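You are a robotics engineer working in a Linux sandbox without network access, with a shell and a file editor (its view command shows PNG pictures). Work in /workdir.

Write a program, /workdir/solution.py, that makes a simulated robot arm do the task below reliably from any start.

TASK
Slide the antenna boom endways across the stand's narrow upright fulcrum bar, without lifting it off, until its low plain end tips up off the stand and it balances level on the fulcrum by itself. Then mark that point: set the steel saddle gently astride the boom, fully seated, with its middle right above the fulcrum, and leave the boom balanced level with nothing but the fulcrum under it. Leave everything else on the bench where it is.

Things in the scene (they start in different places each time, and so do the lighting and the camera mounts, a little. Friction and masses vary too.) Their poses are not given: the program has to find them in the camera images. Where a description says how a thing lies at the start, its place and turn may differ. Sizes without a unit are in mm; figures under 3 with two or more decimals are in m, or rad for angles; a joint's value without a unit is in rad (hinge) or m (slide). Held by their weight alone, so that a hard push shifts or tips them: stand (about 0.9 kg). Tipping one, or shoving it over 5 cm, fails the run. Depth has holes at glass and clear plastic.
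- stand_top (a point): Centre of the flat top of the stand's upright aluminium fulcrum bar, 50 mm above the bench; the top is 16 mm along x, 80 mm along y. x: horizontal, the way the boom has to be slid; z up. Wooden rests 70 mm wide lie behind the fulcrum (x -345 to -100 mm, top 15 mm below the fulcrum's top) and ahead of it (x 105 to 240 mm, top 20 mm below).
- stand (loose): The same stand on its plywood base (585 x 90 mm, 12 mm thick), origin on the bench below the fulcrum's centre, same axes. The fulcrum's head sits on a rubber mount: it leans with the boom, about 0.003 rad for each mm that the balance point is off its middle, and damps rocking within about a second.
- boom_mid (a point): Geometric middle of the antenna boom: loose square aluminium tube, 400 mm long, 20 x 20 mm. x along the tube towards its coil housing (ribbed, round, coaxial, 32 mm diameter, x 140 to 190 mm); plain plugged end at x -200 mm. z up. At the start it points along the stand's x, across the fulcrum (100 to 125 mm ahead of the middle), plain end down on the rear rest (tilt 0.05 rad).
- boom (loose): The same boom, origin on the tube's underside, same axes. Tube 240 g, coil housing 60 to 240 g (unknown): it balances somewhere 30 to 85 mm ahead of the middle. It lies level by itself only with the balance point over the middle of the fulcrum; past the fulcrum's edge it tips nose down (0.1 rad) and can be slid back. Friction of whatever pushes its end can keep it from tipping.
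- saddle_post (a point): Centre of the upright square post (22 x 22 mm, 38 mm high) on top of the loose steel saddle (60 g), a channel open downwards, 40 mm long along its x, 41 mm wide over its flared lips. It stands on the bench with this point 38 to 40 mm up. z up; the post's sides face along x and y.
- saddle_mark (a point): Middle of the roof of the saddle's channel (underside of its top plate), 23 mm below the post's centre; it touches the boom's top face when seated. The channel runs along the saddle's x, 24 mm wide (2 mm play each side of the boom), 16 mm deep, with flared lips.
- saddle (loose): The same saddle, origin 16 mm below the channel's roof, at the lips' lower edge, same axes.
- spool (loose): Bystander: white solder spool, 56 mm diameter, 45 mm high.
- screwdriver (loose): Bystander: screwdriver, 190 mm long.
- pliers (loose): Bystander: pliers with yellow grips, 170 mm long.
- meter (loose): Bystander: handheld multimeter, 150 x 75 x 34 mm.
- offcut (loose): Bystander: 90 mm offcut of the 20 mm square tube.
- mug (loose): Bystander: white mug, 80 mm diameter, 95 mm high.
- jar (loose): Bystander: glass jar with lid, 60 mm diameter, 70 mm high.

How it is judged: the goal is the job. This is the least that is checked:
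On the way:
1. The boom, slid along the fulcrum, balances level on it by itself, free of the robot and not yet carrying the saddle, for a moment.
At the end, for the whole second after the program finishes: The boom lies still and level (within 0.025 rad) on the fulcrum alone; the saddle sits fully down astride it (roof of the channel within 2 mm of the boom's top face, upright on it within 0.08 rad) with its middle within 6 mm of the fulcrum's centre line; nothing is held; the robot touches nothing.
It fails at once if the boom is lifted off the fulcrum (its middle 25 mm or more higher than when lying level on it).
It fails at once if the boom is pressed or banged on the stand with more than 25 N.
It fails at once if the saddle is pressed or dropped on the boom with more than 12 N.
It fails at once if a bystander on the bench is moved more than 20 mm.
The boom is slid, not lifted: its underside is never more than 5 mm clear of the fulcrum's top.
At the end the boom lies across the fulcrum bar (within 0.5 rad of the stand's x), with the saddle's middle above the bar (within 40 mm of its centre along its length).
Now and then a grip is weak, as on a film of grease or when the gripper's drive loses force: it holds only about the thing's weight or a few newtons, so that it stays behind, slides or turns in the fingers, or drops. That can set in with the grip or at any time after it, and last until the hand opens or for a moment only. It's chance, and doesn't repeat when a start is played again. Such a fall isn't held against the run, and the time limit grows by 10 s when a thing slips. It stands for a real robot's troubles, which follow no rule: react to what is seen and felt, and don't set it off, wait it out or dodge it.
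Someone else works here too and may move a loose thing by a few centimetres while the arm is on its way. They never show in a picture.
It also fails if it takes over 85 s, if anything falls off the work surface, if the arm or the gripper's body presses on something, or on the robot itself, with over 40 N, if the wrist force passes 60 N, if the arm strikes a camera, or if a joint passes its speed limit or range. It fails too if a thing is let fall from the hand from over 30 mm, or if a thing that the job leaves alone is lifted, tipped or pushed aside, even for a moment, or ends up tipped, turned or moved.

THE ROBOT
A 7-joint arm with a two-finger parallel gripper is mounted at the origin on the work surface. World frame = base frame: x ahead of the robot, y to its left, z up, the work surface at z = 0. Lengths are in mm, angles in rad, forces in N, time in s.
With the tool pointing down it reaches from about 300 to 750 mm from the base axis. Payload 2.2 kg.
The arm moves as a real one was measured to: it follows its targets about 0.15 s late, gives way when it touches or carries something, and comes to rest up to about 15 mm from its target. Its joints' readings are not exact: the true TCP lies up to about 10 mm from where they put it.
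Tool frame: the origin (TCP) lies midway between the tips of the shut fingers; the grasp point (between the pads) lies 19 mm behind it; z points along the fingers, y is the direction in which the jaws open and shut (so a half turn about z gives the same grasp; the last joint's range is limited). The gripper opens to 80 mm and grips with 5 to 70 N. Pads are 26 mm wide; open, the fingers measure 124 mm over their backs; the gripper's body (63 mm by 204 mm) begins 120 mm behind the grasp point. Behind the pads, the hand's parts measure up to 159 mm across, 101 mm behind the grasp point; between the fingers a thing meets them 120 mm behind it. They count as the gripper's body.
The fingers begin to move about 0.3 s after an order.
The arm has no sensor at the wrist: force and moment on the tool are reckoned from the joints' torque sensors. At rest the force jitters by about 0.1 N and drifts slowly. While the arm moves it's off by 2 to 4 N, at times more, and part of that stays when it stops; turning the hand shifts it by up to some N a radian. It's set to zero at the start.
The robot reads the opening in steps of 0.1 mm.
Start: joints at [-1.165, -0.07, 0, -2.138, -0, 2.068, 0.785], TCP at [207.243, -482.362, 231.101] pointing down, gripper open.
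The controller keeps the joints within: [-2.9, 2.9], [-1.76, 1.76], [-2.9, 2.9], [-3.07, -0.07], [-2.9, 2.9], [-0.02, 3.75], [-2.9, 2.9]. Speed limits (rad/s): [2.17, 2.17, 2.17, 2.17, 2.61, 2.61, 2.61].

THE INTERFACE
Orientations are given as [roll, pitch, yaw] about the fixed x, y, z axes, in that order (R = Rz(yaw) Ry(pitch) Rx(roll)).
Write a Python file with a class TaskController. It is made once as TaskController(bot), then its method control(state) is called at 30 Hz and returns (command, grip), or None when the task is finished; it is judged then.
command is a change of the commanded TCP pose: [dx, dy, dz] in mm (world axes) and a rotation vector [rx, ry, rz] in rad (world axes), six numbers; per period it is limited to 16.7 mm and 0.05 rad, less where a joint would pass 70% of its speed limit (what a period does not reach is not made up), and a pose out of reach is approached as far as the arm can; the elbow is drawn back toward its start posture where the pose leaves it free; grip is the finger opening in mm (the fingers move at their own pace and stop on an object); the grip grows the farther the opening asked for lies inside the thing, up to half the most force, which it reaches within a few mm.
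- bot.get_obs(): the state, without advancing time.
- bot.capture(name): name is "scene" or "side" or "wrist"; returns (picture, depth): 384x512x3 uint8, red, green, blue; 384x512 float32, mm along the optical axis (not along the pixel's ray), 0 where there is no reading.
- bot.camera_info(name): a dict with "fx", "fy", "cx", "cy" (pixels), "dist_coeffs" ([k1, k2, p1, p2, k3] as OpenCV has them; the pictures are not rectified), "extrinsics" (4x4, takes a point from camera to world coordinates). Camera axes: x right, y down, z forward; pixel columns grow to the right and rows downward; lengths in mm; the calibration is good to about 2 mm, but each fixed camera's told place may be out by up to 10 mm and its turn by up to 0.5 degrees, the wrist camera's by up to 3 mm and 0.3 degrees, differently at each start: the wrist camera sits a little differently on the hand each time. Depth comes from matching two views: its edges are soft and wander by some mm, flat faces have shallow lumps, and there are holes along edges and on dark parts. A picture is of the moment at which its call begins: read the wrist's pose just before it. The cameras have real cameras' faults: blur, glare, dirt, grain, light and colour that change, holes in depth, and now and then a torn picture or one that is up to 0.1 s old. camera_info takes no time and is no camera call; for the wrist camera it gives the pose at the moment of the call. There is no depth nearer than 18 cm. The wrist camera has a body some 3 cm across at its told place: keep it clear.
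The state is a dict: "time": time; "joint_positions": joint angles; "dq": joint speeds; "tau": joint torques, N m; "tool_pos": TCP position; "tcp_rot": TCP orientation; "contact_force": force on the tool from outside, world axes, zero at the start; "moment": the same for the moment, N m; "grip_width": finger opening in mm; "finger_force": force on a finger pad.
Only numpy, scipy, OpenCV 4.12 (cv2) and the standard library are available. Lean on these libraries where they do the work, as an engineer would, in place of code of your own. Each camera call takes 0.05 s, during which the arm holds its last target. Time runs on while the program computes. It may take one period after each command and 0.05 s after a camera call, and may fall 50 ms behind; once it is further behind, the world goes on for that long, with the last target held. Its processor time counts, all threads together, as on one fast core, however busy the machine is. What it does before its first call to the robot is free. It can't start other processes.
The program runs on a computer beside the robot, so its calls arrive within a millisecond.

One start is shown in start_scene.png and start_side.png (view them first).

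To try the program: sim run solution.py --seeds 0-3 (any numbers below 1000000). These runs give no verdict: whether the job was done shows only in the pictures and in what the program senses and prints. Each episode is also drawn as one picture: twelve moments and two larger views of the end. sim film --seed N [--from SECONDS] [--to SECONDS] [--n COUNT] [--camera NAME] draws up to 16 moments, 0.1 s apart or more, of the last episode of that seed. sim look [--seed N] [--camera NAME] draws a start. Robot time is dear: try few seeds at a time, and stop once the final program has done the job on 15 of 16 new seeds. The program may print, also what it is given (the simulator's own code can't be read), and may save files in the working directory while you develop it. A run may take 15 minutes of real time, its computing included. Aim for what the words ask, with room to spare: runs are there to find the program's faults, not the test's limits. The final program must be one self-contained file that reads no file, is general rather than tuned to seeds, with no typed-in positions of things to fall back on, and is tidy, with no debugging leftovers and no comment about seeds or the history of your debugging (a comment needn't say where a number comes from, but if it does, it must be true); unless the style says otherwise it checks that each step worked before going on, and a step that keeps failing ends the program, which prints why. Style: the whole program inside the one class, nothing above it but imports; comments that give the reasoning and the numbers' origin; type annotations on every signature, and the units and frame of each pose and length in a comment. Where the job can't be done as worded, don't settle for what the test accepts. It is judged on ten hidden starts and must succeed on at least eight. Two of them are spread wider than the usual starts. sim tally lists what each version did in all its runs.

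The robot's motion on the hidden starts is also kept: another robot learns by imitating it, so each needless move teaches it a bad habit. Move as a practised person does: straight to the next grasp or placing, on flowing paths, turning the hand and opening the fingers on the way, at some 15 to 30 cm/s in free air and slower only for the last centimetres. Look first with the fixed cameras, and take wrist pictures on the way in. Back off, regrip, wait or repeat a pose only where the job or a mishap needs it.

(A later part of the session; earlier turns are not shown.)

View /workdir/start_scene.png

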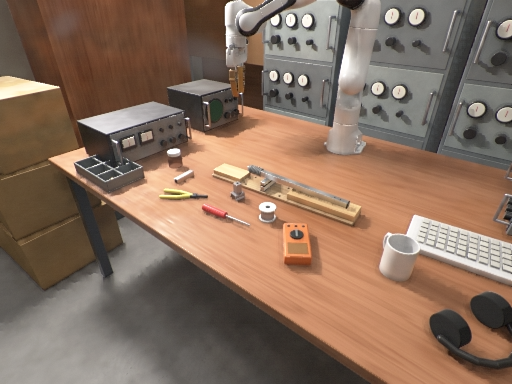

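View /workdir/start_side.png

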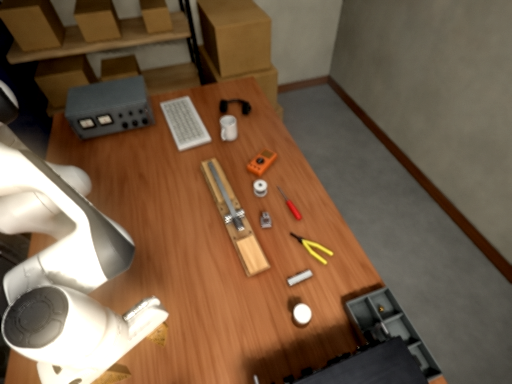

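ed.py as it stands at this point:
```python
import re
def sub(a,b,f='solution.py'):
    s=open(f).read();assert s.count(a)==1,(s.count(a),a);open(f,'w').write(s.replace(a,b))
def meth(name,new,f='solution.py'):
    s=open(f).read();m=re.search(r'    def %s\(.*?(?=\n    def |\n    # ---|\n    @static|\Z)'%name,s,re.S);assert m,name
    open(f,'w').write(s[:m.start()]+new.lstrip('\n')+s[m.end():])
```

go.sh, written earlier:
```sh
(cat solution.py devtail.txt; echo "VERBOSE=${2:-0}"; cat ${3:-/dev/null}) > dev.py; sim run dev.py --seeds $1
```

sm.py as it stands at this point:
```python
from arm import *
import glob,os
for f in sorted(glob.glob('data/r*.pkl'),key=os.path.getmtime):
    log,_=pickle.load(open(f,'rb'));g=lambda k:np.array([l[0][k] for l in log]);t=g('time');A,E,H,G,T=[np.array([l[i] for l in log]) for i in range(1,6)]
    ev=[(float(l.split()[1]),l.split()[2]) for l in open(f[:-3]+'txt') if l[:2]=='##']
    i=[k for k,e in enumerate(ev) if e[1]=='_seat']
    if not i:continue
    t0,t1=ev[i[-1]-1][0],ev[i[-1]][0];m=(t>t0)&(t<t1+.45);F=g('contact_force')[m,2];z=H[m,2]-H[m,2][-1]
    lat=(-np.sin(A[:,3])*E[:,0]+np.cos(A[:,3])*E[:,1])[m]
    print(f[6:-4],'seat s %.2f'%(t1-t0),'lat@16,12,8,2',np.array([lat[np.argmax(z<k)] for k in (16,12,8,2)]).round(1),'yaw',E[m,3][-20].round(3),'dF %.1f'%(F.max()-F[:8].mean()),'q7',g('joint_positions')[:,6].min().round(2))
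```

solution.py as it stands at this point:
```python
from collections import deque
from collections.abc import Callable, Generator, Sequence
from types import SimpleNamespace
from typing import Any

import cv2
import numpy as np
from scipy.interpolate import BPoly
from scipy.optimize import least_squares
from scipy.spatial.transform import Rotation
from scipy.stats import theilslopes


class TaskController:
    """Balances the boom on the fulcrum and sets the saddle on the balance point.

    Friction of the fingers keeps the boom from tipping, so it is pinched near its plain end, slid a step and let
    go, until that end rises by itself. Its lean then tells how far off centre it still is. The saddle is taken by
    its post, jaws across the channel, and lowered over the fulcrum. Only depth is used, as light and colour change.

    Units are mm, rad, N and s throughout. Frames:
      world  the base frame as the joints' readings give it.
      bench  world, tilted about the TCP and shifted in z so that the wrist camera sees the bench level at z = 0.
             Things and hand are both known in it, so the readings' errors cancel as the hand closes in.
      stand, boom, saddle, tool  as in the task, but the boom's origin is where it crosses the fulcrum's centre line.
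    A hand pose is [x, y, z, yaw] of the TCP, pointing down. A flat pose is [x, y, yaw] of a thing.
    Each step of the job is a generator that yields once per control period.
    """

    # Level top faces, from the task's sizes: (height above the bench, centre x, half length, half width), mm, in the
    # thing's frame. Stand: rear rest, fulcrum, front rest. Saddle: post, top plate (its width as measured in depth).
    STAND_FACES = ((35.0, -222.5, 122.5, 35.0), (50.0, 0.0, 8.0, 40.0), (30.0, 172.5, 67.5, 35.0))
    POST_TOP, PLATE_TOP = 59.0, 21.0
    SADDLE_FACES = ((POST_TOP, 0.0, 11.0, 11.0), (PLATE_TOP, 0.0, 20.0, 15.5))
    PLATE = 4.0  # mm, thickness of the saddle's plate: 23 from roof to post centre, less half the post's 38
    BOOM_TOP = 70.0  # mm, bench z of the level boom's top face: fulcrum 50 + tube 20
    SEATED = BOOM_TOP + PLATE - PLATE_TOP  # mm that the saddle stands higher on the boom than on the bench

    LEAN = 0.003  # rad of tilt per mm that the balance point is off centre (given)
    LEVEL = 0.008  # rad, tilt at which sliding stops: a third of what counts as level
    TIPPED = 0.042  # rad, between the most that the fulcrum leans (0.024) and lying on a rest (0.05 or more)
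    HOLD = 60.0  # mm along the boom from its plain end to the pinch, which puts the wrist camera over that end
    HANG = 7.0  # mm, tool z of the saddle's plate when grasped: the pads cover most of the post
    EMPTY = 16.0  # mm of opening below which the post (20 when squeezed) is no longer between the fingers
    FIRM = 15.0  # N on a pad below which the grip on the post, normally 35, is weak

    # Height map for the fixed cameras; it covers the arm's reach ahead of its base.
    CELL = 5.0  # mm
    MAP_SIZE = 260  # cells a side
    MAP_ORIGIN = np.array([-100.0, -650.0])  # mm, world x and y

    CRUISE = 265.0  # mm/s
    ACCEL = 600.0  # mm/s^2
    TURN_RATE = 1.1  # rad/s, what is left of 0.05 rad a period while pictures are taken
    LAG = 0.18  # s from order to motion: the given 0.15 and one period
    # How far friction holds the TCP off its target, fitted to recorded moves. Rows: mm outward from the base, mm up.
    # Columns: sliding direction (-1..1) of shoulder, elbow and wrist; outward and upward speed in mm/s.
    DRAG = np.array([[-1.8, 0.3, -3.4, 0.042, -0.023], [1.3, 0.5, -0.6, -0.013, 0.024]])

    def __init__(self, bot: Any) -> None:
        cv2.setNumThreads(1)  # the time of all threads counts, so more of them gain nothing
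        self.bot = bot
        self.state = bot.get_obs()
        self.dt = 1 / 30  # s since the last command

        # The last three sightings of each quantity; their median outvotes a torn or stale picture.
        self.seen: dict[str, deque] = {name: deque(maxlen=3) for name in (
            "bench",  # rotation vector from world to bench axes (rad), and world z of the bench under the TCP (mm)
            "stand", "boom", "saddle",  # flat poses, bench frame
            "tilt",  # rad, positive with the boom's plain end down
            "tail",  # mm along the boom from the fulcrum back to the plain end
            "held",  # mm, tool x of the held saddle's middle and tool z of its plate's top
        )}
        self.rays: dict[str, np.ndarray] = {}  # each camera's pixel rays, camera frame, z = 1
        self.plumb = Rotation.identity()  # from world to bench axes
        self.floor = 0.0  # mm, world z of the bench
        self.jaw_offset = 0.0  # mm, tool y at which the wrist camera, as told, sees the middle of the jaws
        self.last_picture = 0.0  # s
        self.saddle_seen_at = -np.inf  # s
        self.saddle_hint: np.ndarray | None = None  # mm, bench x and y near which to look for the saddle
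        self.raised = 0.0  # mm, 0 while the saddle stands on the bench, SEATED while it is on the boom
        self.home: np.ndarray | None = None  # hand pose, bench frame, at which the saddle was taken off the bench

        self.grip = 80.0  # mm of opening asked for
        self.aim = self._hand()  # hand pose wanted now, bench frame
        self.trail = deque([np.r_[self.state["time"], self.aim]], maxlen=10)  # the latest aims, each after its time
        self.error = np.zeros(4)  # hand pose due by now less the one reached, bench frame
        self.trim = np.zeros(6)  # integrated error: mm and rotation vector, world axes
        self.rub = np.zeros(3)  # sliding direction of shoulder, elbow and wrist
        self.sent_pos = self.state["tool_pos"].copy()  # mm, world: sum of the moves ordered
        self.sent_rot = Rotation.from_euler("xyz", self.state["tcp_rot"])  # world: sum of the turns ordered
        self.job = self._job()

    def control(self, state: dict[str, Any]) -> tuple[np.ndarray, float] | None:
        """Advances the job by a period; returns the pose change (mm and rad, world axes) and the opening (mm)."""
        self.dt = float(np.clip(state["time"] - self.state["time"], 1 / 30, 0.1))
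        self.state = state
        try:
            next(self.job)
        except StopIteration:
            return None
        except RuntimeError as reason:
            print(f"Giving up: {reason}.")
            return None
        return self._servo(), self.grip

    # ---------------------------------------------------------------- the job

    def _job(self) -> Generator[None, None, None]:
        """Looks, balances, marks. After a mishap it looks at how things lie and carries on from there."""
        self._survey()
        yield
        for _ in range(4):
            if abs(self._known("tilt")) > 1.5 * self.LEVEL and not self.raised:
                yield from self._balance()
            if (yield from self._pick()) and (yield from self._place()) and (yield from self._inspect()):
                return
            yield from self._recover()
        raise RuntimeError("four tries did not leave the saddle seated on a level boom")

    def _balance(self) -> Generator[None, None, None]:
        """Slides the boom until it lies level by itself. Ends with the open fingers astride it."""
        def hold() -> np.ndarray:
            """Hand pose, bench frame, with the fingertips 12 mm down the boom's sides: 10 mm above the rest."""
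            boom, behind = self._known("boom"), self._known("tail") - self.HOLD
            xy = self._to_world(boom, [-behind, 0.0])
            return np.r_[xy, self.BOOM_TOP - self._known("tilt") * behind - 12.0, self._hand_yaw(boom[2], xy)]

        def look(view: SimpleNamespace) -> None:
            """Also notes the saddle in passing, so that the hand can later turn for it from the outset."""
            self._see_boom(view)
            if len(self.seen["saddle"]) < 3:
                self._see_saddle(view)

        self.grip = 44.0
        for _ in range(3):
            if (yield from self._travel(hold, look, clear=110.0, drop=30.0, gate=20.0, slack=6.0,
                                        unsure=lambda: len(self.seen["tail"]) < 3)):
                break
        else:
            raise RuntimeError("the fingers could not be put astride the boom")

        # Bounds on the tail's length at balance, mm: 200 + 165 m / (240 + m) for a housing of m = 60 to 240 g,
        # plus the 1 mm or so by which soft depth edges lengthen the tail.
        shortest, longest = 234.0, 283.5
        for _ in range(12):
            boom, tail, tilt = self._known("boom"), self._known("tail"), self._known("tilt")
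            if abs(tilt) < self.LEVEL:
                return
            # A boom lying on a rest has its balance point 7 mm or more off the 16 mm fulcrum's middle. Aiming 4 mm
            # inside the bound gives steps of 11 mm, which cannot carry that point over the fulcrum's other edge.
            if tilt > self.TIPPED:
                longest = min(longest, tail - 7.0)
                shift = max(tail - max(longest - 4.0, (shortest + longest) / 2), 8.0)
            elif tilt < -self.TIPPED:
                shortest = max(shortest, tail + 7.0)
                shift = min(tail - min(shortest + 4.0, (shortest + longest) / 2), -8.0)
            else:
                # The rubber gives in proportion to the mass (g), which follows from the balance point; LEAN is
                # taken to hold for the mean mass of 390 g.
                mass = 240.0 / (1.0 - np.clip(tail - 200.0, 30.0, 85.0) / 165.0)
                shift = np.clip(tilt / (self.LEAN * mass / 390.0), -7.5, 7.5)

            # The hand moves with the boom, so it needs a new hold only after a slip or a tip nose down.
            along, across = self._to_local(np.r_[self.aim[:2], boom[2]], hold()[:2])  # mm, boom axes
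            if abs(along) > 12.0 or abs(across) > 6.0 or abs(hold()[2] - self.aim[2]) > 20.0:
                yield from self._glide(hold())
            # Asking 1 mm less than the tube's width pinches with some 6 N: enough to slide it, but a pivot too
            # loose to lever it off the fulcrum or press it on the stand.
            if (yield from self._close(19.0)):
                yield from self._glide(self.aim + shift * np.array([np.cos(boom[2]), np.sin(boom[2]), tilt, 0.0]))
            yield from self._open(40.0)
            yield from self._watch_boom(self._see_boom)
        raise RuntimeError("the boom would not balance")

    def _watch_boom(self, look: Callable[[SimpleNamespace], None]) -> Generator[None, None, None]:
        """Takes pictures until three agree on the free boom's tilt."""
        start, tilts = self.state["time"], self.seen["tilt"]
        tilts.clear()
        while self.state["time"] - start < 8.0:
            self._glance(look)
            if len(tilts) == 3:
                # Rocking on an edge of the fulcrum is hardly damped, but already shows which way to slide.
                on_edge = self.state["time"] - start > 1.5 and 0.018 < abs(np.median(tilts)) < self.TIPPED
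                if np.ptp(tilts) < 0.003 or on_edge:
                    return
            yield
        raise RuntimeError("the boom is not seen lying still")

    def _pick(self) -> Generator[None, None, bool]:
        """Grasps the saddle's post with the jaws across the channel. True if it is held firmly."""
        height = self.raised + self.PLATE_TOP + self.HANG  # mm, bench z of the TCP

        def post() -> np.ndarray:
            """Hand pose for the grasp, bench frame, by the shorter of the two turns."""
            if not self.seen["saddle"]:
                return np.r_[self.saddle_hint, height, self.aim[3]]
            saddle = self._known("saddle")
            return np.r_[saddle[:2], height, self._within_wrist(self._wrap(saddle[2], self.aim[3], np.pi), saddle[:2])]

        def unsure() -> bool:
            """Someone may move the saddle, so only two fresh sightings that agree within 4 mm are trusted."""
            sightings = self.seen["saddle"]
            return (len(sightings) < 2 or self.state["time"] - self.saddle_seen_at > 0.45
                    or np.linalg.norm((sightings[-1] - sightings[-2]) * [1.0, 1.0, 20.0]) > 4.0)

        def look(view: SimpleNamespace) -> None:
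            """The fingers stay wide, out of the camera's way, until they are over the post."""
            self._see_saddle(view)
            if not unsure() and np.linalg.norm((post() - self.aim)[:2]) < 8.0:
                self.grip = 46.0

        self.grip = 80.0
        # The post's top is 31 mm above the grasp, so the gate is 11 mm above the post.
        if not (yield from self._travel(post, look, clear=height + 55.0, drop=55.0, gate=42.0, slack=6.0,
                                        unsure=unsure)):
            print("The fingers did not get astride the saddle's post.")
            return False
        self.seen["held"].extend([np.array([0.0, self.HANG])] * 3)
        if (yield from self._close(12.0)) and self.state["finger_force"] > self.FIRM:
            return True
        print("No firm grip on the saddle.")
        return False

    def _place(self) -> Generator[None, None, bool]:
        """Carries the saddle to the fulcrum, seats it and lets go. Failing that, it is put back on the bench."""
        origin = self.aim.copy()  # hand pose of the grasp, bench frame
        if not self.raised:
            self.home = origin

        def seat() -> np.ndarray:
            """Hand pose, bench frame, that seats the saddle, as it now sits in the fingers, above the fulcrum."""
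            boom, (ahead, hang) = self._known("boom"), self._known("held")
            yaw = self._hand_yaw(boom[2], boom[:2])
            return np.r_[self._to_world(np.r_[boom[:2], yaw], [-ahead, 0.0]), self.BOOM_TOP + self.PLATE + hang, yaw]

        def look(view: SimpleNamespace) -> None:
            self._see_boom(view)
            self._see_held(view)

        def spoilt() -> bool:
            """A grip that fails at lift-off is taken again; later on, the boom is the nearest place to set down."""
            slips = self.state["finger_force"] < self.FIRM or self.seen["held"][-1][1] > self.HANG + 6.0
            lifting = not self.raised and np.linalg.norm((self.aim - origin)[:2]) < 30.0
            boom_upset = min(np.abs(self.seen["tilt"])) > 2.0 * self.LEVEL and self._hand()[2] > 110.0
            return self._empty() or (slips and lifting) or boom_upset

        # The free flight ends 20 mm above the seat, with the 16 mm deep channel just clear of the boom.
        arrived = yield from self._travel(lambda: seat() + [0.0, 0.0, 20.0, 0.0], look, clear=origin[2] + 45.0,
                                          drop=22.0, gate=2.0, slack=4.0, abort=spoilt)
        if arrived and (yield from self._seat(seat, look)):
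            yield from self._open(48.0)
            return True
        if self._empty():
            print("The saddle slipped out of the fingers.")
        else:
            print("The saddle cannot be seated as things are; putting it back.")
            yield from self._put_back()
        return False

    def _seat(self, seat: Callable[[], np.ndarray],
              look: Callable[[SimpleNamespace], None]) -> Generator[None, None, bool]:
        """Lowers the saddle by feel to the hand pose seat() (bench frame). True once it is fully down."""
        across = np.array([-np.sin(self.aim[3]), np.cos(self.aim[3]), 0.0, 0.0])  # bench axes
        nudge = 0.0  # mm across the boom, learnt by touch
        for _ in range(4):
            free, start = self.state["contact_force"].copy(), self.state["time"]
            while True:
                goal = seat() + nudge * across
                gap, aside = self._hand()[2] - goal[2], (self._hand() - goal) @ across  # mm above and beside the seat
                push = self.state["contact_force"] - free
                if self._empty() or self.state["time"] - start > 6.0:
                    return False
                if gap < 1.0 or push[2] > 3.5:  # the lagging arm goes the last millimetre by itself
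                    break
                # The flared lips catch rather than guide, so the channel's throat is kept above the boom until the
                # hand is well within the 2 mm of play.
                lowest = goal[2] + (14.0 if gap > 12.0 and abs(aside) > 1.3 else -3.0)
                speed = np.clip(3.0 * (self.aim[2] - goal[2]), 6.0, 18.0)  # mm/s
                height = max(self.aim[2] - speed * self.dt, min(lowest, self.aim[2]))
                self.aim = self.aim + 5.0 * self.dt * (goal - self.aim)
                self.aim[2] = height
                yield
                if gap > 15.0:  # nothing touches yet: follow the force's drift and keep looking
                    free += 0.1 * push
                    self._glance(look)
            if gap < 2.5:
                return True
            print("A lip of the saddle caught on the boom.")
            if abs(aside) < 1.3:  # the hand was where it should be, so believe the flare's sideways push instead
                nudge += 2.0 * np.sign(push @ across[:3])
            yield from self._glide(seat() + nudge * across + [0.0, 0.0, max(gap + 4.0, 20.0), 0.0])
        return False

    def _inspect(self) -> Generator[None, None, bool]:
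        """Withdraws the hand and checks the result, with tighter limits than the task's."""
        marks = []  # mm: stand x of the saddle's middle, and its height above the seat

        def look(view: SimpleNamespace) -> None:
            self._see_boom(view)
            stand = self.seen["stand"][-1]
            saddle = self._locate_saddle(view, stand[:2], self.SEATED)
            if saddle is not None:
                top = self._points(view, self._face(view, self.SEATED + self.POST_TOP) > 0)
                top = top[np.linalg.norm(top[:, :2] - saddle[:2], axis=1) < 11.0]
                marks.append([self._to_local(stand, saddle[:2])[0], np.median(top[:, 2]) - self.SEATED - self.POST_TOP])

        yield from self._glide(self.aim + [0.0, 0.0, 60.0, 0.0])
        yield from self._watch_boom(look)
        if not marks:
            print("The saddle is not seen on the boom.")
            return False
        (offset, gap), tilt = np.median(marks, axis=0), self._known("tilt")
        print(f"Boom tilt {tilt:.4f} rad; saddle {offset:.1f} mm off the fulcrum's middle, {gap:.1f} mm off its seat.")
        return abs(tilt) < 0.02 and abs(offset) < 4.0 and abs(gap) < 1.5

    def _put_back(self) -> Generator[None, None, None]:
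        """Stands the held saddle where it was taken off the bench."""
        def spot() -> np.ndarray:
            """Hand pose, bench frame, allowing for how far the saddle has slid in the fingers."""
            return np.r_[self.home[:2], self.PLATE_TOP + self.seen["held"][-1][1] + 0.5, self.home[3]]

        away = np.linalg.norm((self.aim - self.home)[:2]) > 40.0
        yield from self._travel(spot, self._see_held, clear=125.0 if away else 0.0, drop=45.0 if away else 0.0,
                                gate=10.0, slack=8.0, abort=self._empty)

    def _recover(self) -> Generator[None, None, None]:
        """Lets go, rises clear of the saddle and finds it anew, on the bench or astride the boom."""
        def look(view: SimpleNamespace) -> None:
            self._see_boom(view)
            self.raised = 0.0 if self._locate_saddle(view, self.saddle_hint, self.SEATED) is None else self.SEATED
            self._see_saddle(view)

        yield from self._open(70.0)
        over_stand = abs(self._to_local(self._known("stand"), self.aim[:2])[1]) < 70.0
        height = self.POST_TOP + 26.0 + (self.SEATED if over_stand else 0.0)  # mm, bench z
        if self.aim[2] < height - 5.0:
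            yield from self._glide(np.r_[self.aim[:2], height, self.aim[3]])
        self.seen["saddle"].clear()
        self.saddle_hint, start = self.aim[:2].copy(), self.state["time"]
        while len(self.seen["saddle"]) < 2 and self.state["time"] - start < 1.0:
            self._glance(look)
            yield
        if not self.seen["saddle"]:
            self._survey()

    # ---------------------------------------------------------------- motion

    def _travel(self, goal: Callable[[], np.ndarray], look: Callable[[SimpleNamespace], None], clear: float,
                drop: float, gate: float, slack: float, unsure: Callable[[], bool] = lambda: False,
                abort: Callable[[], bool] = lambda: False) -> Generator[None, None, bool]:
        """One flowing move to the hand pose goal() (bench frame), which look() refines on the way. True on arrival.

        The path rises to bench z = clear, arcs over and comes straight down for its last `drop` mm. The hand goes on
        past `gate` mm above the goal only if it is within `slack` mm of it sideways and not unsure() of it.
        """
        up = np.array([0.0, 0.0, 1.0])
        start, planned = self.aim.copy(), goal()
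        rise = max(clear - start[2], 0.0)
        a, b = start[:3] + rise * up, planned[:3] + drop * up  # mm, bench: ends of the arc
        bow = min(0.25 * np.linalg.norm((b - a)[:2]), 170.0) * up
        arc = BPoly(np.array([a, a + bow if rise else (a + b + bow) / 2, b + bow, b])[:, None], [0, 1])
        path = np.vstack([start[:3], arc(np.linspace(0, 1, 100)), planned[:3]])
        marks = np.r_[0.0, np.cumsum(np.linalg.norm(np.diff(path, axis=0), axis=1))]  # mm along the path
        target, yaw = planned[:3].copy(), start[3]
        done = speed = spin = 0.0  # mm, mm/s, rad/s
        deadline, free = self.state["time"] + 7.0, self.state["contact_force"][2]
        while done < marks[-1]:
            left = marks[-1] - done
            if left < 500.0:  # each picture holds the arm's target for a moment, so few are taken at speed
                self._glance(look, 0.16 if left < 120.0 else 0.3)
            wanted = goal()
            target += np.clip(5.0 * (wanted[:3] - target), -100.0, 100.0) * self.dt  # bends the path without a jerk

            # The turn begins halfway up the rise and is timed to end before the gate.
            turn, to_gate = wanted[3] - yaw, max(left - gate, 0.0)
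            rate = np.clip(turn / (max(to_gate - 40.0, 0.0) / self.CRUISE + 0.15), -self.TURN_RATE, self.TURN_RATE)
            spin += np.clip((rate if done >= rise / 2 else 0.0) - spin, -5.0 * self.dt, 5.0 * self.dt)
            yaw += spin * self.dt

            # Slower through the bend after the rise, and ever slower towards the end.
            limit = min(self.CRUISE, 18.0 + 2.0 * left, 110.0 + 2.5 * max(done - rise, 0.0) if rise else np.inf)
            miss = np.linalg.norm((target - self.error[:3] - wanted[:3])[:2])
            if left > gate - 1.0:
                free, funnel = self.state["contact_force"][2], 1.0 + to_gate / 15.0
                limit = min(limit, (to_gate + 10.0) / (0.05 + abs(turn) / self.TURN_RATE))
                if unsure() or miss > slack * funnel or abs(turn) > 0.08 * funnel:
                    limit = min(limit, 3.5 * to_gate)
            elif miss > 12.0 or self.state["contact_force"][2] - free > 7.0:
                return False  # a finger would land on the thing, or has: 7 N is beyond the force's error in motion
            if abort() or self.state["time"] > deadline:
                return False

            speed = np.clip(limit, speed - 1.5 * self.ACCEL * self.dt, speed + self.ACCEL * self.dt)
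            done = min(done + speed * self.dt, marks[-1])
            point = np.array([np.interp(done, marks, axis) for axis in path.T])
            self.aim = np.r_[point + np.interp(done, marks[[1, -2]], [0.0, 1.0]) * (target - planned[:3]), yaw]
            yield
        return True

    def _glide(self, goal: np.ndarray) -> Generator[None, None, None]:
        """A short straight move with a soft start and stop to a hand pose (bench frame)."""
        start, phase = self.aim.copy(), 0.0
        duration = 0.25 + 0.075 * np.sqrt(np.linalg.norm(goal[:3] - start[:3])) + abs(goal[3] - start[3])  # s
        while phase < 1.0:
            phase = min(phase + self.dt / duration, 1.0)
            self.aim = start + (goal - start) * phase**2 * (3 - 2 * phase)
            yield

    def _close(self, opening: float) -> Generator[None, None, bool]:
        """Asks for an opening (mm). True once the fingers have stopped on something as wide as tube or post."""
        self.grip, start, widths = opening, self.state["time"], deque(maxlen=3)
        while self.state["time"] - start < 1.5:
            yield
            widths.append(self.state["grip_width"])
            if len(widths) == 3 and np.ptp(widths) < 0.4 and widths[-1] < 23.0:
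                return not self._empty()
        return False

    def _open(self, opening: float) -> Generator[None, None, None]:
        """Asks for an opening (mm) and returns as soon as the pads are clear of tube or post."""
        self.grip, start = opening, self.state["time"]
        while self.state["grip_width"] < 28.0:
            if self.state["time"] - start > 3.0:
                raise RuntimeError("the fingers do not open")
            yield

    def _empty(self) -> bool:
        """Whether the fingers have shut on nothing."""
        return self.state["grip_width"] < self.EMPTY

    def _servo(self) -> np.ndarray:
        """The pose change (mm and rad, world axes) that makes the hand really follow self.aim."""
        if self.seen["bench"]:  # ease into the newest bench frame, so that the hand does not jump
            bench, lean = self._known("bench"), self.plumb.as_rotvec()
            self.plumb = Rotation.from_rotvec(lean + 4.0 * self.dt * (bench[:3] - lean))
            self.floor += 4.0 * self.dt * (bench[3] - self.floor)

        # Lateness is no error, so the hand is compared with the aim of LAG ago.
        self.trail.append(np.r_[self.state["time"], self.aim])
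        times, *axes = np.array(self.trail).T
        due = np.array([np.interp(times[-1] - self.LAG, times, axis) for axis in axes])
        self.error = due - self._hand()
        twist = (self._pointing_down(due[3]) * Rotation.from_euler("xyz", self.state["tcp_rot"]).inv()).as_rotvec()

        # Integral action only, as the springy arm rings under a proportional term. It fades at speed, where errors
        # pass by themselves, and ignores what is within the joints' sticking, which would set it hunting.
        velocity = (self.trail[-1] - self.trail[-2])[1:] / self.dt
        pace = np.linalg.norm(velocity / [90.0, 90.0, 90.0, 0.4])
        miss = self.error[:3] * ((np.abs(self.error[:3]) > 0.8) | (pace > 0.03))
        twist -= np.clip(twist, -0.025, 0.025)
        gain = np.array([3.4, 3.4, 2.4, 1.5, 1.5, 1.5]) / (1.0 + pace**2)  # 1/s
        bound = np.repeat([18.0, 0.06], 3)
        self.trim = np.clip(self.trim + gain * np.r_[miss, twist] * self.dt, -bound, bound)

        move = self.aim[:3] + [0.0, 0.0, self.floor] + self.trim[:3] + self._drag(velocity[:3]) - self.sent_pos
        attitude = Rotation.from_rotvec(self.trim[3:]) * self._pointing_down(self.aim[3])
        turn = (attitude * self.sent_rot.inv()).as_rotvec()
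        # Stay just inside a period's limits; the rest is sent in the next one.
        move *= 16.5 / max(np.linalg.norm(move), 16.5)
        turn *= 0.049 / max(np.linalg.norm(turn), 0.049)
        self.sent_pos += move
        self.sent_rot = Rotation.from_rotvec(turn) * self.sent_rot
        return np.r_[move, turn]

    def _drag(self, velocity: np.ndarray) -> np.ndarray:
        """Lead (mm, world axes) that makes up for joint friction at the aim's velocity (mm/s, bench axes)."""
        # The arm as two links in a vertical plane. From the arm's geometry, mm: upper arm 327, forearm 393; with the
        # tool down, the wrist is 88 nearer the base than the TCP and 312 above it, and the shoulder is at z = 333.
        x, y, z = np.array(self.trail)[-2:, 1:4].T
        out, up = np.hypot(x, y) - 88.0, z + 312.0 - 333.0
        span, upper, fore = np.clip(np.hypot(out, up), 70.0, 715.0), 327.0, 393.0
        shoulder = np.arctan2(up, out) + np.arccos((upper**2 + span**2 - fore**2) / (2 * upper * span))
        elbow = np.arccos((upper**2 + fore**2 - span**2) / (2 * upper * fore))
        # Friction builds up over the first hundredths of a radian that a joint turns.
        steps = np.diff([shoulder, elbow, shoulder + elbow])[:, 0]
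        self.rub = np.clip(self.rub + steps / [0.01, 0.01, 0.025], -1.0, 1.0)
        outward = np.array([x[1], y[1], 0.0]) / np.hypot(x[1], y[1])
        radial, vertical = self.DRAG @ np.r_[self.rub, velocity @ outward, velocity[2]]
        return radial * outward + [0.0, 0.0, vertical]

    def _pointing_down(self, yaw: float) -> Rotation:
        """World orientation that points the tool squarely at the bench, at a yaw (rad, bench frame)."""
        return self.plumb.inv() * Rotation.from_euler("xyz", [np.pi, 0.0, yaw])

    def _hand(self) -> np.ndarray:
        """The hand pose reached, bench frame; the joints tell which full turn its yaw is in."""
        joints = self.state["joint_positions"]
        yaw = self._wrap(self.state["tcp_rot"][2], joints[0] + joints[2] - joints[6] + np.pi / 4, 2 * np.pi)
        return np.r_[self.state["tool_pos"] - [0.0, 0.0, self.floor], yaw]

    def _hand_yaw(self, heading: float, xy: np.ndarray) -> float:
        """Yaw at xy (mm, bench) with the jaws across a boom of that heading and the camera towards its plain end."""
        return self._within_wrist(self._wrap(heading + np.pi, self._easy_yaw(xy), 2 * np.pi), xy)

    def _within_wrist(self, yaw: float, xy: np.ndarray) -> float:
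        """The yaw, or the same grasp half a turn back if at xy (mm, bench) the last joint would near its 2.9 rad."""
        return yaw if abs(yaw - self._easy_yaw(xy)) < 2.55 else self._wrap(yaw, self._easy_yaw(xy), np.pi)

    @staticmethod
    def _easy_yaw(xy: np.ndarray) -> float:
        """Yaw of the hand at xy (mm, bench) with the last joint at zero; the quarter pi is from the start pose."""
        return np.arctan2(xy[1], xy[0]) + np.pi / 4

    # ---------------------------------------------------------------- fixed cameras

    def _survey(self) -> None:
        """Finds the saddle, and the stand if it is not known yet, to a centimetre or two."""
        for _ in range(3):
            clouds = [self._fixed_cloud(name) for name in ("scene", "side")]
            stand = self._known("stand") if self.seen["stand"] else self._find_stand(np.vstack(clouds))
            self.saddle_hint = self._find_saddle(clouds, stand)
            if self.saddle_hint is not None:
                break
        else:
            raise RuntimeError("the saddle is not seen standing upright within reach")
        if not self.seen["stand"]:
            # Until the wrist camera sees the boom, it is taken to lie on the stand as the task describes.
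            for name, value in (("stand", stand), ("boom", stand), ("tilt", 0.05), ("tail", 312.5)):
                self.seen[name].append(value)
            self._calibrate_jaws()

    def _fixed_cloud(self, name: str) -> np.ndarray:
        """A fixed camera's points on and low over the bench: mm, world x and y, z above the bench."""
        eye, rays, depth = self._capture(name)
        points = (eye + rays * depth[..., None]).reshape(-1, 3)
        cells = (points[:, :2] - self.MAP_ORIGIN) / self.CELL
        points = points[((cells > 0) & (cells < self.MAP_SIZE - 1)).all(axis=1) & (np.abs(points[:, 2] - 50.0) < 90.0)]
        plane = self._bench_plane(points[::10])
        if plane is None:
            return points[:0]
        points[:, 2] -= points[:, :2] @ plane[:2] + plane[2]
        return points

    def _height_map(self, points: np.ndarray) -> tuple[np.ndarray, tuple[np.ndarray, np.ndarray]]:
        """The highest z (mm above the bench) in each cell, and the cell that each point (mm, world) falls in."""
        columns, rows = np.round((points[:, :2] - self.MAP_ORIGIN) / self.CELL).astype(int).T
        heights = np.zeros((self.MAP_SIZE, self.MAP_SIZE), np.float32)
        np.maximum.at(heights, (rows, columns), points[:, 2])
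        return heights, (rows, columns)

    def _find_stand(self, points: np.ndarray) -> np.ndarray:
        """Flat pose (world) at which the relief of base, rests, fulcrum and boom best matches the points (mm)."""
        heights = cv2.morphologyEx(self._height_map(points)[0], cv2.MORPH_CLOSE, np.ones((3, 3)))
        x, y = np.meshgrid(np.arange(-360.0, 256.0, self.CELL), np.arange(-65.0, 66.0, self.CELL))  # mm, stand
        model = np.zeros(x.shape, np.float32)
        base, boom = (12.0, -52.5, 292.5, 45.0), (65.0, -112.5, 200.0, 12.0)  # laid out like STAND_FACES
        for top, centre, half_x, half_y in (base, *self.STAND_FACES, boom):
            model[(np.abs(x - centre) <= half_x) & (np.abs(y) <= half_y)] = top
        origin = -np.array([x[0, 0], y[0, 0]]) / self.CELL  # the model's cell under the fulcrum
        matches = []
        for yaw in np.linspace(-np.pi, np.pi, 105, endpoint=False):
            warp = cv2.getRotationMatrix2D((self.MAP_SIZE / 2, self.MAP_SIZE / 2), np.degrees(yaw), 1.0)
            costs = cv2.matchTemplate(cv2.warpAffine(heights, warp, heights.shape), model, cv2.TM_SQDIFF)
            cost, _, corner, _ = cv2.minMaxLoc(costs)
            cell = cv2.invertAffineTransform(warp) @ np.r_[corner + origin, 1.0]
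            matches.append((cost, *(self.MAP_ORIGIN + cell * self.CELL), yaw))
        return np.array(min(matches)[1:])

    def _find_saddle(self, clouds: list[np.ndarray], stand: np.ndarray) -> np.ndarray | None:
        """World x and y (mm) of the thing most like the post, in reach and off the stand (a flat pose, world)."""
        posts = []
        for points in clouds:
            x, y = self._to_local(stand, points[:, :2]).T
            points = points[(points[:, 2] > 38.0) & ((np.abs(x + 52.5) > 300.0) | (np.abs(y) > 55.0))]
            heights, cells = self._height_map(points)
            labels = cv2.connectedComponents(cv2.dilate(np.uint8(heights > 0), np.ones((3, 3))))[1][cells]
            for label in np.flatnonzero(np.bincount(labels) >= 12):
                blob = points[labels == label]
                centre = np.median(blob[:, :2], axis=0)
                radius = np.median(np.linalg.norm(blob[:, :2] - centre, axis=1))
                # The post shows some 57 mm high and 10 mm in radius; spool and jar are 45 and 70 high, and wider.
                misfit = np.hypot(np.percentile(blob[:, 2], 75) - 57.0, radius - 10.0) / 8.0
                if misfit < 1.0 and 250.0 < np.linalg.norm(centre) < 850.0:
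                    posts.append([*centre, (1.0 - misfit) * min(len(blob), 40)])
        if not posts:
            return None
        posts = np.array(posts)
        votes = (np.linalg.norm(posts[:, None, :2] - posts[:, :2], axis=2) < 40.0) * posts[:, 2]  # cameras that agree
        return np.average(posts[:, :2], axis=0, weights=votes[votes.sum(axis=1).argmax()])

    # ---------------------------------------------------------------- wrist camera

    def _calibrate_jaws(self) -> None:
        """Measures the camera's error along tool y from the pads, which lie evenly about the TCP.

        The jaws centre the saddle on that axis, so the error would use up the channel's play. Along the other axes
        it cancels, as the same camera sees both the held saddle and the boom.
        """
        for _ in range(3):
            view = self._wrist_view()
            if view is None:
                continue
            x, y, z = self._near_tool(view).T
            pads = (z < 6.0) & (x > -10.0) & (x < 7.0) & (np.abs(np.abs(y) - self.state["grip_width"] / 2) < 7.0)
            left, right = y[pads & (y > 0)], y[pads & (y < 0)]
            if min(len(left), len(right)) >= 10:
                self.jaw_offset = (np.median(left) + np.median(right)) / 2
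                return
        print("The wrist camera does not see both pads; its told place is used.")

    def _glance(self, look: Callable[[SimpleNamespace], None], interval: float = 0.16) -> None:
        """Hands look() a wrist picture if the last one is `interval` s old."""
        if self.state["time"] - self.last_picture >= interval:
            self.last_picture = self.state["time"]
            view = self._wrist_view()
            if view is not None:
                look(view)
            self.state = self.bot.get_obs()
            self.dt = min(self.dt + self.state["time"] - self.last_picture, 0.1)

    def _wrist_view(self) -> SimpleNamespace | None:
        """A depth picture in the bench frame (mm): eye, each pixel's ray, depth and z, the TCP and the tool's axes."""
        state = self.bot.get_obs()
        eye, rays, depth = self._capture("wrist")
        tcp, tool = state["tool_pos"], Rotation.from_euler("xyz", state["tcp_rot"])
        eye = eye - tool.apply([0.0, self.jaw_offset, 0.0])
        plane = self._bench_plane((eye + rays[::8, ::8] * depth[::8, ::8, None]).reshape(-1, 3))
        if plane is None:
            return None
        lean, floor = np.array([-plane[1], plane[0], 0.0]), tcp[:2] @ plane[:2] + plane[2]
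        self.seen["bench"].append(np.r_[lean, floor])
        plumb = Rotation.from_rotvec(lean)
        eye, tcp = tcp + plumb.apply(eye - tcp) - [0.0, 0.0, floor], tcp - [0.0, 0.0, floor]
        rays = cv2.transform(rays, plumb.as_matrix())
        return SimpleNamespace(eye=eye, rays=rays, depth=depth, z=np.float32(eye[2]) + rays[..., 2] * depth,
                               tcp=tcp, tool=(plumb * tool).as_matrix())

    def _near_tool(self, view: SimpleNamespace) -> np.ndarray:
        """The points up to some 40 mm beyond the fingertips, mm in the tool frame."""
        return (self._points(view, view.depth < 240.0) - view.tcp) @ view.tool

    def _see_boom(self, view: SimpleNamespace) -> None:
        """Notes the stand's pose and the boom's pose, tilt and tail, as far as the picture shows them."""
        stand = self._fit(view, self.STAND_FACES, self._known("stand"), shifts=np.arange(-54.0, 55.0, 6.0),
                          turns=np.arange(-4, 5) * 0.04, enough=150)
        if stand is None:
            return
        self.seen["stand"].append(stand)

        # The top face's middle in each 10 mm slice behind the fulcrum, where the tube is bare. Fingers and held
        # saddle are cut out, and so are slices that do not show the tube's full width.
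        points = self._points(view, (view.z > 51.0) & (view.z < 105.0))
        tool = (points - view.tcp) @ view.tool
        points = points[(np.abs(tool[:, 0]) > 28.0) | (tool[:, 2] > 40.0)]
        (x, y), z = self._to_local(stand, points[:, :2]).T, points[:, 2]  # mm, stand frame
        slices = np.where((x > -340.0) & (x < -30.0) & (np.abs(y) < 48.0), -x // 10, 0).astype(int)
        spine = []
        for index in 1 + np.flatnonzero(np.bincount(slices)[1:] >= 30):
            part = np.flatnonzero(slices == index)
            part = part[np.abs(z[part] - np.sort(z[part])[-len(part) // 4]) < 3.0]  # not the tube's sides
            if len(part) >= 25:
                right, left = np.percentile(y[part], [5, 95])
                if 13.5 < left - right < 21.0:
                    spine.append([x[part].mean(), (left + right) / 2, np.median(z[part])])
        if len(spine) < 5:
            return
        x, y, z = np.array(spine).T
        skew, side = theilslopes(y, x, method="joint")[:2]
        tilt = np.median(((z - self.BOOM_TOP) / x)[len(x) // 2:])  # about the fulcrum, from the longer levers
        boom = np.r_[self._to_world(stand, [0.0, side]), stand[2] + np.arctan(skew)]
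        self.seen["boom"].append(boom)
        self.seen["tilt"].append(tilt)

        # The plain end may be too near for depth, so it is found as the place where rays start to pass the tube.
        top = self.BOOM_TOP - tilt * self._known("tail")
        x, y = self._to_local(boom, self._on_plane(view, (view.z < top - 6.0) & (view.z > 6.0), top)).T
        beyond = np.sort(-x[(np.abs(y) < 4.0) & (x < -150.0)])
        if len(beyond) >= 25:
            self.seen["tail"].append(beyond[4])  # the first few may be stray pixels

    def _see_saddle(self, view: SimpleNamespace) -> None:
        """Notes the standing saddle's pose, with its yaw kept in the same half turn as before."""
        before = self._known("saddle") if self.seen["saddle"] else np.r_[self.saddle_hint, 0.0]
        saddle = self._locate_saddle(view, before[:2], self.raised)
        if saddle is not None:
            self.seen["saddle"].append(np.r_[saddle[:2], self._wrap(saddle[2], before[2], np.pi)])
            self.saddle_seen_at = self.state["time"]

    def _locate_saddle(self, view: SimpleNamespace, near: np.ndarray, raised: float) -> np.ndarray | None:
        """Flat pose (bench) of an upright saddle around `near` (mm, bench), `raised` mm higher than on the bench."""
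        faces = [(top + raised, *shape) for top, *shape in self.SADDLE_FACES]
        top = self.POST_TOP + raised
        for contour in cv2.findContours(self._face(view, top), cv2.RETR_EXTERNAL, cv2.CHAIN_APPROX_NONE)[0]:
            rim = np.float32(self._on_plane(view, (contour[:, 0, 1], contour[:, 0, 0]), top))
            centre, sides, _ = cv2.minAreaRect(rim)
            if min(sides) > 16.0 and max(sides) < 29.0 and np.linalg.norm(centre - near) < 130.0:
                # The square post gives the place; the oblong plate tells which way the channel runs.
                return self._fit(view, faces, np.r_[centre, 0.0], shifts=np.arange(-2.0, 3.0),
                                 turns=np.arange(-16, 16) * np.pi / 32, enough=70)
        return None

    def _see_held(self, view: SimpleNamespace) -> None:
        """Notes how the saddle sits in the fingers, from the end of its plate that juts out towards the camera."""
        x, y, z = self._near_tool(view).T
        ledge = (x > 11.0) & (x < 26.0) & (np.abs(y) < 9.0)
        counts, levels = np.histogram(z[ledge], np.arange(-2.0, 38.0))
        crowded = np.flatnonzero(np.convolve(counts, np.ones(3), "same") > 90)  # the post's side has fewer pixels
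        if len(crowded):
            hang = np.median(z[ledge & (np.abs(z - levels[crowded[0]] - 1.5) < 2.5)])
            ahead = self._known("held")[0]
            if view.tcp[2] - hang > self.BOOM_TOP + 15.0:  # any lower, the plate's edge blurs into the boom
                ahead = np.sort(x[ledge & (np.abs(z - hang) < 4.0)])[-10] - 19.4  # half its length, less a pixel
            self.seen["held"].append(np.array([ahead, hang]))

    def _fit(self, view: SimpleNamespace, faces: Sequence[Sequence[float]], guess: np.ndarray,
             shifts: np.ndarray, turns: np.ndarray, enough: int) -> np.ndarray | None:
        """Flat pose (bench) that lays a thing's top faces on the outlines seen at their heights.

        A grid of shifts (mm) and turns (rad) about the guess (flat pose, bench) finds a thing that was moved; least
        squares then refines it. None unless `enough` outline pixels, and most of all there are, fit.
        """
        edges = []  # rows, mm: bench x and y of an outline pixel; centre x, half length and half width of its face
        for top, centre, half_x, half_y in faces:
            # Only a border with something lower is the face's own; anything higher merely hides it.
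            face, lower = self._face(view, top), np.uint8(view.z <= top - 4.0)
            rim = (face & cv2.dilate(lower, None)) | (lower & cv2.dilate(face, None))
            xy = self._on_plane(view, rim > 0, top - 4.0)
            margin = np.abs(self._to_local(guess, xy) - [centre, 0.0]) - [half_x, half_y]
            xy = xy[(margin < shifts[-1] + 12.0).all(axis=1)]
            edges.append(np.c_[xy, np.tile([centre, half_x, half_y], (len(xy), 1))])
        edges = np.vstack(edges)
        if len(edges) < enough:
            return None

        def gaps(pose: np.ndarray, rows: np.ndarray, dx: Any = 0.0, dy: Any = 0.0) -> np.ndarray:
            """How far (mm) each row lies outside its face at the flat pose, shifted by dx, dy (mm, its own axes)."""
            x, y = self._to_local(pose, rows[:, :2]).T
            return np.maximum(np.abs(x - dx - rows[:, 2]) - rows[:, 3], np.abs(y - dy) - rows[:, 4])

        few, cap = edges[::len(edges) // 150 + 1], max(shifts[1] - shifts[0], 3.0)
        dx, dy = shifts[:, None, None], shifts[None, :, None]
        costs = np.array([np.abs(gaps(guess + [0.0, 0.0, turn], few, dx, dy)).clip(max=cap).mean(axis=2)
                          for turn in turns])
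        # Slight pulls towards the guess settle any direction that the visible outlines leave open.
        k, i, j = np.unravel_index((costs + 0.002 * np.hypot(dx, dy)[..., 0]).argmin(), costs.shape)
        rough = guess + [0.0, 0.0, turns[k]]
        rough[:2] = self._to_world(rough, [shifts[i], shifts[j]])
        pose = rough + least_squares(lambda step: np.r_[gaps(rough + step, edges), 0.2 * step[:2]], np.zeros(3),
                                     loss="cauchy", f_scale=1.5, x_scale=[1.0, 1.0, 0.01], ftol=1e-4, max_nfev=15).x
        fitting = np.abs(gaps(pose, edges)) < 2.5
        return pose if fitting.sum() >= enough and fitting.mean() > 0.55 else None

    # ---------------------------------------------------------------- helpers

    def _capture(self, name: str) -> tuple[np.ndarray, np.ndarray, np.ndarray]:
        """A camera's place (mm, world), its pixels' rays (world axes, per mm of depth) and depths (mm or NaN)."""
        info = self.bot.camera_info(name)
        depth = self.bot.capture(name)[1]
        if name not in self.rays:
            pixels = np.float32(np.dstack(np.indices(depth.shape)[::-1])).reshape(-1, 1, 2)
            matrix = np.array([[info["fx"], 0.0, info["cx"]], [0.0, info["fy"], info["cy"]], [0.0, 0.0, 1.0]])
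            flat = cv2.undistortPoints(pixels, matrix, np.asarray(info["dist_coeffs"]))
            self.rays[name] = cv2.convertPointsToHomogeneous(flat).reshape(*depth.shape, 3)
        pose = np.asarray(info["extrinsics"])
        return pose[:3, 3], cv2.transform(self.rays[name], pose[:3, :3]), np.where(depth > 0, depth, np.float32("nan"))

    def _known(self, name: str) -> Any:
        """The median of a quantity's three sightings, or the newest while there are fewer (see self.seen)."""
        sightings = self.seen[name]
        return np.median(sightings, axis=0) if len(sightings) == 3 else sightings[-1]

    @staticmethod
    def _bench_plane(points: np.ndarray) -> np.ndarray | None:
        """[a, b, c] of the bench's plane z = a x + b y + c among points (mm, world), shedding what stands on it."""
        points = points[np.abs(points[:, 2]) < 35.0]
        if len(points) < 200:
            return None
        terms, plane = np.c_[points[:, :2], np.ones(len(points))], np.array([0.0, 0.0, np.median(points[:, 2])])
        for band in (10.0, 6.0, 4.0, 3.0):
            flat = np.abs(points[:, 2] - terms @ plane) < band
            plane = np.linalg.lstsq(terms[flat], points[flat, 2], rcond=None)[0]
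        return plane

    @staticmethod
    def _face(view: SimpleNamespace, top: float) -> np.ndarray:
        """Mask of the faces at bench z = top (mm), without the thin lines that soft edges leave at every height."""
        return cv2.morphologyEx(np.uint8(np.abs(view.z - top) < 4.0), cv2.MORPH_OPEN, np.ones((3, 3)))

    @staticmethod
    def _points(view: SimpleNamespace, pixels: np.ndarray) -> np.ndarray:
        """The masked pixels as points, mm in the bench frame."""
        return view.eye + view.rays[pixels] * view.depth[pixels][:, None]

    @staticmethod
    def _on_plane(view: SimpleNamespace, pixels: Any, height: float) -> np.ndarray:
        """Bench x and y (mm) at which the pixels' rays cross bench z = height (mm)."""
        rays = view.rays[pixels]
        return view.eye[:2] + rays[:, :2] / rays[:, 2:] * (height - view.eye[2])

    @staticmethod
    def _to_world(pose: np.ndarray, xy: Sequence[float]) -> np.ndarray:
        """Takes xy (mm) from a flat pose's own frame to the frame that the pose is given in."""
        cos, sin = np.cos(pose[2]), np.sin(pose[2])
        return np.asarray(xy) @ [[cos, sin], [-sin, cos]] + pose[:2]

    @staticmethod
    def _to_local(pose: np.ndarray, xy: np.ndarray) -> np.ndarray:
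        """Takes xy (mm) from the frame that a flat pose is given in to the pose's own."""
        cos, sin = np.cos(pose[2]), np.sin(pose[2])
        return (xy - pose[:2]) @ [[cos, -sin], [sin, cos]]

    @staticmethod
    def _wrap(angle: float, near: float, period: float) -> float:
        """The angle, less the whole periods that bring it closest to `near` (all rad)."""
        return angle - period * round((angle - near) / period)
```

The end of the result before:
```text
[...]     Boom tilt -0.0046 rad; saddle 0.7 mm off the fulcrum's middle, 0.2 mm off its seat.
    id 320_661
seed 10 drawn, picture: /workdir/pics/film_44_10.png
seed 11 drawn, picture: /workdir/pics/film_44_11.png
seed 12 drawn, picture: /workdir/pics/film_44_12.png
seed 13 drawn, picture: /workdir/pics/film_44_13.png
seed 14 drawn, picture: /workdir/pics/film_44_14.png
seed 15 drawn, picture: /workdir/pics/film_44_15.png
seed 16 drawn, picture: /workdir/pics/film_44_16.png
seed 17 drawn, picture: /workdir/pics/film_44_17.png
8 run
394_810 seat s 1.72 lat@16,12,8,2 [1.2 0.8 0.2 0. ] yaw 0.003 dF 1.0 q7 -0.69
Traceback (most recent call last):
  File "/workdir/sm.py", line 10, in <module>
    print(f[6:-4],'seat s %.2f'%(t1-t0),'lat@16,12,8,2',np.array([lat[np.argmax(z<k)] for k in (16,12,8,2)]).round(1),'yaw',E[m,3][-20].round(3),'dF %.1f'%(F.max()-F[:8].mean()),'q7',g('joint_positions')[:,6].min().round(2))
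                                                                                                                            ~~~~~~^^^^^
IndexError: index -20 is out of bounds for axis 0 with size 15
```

```bash
cd /workdir; python3 - <<'E'
from ed import *
sub("plus the 1 mm or so by","plus the 2 mm or so by")
sub("234.0, 283.5","235.0, 284.5")
sub("abs(hold()[2] - self.aim[2]) > 20.0:","not -4.0 < hold()[2] - self.aim[2] < 20.0:")
sub("""                yield from self._glide(self.aim + shift * np.array([np.cos(boom[2]), np.sin(boom[2]), tilt, 0.0]))
""","""                # The hand follows the boom's slope; one that lies nose down is also brought level, lest it swing.
                lift = tilt * (tail - self.HOLD if tilt < -self.TIPPED else shift)  # mm
                yield from self._glide(self.aim + [shift * np.cos(boom[2]), shift * np.sin(boom[2]), lift, 0.0])
""")
sub("""        return yaw if abs(yaw - self._easy_yaw(xy)) < 2.55 else""","""        room = 2.65 if abs(yaw - self.aim[3]) < 1.0 else 2.5  # rad; a turn well under way is not undone for noise
        return yaw if abs(yaw - self._easy_yaw(xy)) < room else""")
E
cat > off2.py <<'E'
import pickle,numpy as np,glob
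from solution import TaskController as T
np.set_printoptions(suppress=True,linewidth=200,precision=3)
class B:
    def get_obs(s):return s.s[1]
    def camera_info(s,n):return s.s[2]
    def capture(s,n):return None,np.float32(s.s[4])/10
rng=np.random.default_rng(0);b=B()
for f in glob.glob('data/r*.pkl'):
    log,sh=pickle.load(open(f,'rb'));sh=[s for s in sh[3:] if s[1]['time']<3.8];out=[]
    def run(g):
        b.s=sh[0];c=T(b)
        for n,v in (("stand",g),("boom",g),("tilt",.05),("tail",312.5)):c.seen[n].append(v)
        for b.s in sh:c._see_boom(c._wrist_view())
        return np.r_[c._known('stand'),c._known('tail')]
    l=[l for l in open(f[:-3]+'txt') if 'stand [' in l][3];g=np.array(l.split('stand [')[1].split(']')[0].split(),float);r=run(g)
    for k in range(8):
        a=rng.uniform(0,6.3);out.append(np.abs(run(g+[55*np.cos(a),55*np.sin(a),rng.uniform(-.15,.15)])-r))
    print(f,len(sh),np.max(out,0))
E
OPENBLAS_NUM_THREADS=1 python3 off2.py; bash go.sh 12 0 hook.txt | cut -c1-170; awk 'length>120' solution.py
```

```text
data/r347_698.pkl 10 [0. 0. 0. 0.]
data/r229_859.pkl 10 [0. 0. 0. 0.]
data/r320_661.pkl 9 [0. 0. 0. 0.]
data/r426_767.pkl 8 [0. 0. 0. 0.]
data/r111_943.pkl 7 [0. 0. 0. 0.]
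data/r177_528.pkl 7 [0. 0. 0. 0.]
data/r202_854.pkl 11 [0. 0. 0. 0.]
data/r394_810.pkl 8 [0. 0. 0. 0.]
seed 12: ran (19.83 s, 0.12 s of it while the program computed)
  peaks (forces smoothed over 0.04 s; joint_speed as a share of its limit): {'wrist_N': 3.69, 'joint_speed': 0.35}
  printed:
    inject nose
    7.23 _watch_boom  hand [444.7 103.9  49.4   1.4] err [-0.8 -0.   0.5] w 39.9 ff 0.0 Fz 0.9 tilt -0.1069 tail 252.6
    10.02 _watch_boom  hand [449.7 116.6  56.2   1.5] err [ 2.8  0.9 -1.8] w 39.9 ff 0.0 Fz 1.4 tilt 0.0054 tail 262.0
    18.53 _watch_boom  hand [418.  -87.9 141.    1.4] err [-2.5  0.4  0.5] w 48.0 ff 0.0 Fz -0.3 tilt 0.0064 tail 261.0 held [-0.1  6.8]
    Boom tilt 0.0064 rad; saddle 0.7 mm off the fulcrum's middle, 0.0 mm off its seat.
    id 229_859
seed 12 drawn, picture: /workdir/pics/film_45_12.png
1 run
```

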